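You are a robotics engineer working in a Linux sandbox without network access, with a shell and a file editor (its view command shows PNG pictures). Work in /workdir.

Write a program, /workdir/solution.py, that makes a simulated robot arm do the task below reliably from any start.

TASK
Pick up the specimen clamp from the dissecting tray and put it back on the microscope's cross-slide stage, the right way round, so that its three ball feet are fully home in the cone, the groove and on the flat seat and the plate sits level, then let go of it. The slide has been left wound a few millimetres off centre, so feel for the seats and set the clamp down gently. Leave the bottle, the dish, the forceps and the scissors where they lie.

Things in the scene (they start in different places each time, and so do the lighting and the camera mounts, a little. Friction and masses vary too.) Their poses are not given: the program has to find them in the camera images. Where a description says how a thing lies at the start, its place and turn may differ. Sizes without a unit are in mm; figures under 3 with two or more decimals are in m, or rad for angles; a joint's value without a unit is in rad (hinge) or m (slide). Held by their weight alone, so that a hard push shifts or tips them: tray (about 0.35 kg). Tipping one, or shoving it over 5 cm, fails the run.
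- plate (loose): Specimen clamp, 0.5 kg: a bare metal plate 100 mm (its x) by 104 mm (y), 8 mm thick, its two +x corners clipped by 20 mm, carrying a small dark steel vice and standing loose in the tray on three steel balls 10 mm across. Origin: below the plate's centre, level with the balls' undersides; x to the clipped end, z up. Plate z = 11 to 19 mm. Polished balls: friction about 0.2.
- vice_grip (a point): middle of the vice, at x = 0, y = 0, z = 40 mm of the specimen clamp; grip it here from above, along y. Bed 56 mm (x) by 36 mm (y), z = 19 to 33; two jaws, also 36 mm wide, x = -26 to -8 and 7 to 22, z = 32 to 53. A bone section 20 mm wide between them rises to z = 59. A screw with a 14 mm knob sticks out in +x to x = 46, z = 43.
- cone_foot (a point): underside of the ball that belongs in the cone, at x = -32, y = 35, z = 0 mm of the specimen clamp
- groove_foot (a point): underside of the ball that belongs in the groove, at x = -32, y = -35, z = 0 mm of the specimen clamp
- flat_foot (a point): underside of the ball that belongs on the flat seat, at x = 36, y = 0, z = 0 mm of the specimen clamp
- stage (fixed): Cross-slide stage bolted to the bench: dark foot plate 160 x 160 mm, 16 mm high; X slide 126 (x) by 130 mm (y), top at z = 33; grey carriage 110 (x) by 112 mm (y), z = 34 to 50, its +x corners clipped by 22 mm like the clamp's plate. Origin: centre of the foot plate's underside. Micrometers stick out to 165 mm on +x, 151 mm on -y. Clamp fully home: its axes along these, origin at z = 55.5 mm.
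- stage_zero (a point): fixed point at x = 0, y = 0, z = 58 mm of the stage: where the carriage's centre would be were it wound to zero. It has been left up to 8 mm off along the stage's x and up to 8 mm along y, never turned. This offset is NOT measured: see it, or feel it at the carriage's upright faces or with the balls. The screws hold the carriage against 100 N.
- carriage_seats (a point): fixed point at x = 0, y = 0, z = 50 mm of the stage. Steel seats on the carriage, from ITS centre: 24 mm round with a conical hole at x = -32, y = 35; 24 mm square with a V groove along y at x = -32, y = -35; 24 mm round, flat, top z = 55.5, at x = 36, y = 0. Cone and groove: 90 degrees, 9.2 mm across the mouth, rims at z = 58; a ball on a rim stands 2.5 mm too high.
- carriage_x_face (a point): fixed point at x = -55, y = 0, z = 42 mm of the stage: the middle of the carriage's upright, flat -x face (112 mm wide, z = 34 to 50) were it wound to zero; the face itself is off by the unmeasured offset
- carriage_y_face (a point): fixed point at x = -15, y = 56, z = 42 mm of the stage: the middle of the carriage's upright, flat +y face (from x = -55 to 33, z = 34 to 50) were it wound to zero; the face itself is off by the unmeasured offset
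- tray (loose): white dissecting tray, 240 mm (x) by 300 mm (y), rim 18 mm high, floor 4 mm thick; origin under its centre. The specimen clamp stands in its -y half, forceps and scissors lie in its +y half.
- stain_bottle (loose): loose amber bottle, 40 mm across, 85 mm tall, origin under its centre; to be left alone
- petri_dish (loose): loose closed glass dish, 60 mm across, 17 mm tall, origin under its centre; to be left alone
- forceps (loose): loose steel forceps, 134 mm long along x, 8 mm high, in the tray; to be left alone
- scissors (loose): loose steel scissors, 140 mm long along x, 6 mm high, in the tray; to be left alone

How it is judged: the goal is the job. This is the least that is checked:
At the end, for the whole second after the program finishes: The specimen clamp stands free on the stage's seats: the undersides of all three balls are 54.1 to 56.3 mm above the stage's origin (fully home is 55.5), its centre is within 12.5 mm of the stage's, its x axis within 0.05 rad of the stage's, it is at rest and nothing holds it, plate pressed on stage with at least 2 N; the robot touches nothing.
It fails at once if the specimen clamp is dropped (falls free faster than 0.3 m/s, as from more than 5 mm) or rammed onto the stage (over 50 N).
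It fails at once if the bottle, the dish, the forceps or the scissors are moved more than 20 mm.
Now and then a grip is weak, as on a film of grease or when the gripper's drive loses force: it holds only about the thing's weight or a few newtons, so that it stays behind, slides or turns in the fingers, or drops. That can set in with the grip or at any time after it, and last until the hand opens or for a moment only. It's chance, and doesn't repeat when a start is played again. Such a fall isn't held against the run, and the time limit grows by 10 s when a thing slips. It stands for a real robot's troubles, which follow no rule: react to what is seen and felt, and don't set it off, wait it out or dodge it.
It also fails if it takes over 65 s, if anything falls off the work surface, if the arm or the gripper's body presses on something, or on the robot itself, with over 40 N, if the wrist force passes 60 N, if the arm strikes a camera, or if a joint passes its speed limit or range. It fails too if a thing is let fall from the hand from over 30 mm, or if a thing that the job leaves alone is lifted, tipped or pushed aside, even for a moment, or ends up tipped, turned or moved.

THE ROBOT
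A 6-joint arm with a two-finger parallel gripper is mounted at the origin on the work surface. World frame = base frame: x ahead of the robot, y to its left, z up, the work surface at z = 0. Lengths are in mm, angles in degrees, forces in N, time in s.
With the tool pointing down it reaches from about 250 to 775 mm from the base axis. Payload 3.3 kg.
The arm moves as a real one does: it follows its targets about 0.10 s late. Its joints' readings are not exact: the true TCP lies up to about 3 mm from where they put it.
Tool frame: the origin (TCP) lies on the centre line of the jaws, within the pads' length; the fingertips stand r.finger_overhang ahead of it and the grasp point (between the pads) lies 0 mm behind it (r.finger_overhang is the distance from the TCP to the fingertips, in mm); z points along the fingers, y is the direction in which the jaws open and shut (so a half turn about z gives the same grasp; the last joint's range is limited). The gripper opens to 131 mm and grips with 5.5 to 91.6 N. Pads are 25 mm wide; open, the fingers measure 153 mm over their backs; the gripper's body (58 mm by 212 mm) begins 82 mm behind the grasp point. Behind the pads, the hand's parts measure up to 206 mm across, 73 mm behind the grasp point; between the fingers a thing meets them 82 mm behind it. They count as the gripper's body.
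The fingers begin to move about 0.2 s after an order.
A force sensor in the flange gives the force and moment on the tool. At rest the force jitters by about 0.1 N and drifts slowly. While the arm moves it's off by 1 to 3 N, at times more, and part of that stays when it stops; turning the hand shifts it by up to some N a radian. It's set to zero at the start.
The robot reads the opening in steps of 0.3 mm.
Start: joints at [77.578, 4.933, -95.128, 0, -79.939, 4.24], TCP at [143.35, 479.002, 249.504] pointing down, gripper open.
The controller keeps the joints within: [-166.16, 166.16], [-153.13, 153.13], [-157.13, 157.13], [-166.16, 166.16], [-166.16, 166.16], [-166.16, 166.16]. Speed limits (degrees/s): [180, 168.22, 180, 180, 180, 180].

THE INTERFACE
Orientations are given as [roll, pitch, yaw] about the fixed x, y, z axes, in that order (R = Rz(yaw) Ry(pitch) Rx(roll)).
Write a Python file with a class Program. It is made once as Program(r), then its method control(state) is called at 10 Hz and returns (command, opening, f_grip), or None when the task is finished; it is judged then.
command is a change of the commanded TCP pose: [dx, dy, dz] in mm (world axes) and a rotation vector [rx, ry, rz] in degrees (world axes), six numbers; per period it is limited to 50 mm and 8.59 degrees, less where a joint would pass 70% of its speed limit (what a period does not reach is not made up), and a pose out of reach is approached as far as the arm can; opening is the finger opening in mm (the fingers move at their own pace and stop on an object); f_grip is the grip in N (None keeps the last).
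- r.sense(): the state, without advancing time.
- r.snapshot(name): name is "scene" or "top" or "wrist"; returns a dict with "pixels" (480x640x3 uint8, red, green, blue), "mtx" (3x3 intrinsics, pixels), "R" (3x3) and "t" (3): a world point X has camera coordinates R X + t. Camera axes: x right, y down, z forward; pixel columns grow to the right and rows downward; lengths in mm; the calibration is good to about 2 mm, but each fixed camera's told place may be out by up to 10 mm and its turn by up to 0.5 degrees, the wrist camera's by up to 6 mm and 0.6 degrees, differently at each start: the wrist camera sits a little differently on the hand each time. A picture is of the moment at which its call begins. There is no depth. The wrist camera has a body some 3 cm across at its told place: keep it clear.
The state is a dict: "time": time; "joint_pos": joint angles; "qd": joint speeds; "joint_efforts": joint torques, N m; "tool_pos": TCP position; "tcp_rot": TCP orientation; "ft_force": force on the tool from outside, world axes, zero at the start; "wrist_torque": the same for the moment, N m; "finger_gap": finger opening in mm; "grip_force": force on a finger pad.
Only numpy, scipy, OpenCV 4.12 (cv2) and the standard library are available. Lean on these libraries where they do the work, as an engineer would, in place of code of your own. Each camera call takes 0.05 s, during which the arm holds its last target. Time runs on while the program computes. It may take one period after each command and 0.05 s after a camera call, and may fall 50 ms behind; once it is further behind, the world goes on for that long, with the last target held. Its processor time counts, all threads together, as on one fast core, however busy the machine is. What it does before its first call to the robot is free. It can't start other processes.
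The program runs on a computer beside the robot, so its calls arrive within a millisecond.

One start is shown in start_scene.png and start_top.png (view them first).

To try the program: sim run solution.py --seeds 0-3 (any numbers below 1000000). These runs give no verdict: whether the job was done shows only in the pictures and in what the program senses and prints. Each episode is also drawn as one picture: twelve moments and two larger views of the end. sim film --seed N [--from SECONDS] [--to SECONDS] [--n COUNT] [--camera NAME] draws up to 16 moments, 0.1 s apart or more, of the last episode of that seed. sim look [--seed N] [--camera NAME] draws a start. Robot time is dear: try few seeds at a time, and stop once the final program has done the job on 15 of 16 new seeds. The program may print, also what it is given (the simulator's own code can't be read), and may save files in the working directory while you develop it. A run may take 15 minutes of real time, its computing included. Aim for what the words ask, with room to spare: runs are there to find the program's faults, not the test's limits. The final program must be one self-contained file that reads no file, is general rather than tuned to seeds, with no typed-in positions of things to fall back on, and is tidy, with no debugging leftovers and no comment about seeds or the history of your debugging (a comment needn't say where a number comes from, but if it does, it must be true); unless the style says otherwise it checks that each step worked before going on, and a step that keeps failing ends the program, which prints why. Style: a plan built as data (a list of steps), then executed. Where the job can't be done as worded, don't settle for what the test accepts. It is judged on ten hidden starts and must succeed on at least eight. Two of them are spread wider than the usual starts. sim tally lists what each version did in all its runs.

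View /workdir/start_scene.png

View /workdir/start_top.png

```bash
cd /workdir; ls -la; sim --help; sim run --help; sim look --help; sim film --help; nproc; python3 -c "import cv2,scipy;print(cv2.__version__,scipy.__version__)"
```

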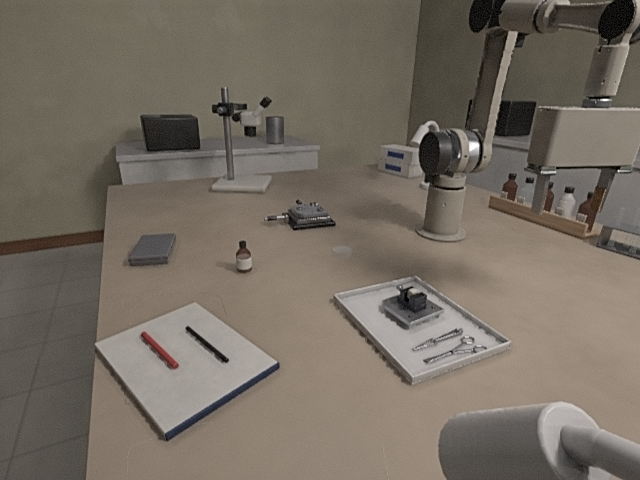

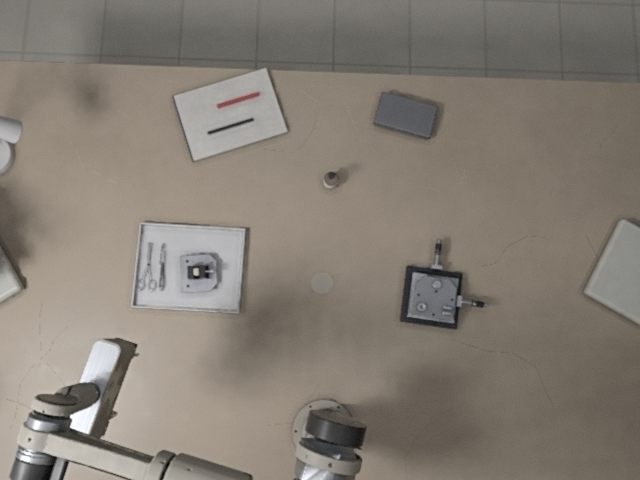

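```text
total 772
drwxr-xr-x  3 agent agent   4096 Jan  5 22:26 .
drwxr-xr-x 23 root  root    4096 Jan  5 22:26 ..
drwxr-xr-x  2 agent agent   4096 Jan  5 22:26 pics
-rw-r--r--  1 agent agent 418343 Jan  1  1970 start_scene.png
-rw-r--r--  1 agent agent 355833 Jan  1  1970 start_top.png
usage: sim [-h] {run,look,film,tally} ...

positional arguments:
  {run,look,film,tally}

options:
  -h, --help            show this help message and exit
usage: sim run [-h] [--seeds SEEDS] [--film] program

positional arguments:
  program

options:
  -h, --help     show this help message and exit
  --seeds SEEDS
  --film
usage: sim look [-h] [--seed SEED] [--camera CAMERA]

options:
  -h, --help       show this help message and exit
  --seed SEED
  --camera CAMERA
usage: sim film [-h] [--seed SEED] [--from START] [--to STOP] [--n N]
                [--camera CAMERA]

options:
  -h, --help       show this help message and exit
  --seed SEED
  --from START
  --to STOP
  --n N
  --camera CAMERA
4
4.12.0 1.16.1
```

```bash
cd /workdir; for s in 0 1 2 3 4 5; do sim look --seed $s --camera top; done; sim look --seed 0 --camera wrist; ls pics; sim tally
```

```text
picture: /workdir/pics/look_1.png
picture: /workdir/pics/look_2.png
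picture: /workdir/pics/look_3.png
picture: /workdir/pics/look_4.png
picture: /workdir/pics/look_5.png
picture: /workdir/pics/look_6.png
picture: /workdir/pics/look_7.png
look_1.png
look_2.png
look_3.png
look_4.png
look_5.png
look_6.png
look_7.png
no runs yet
```

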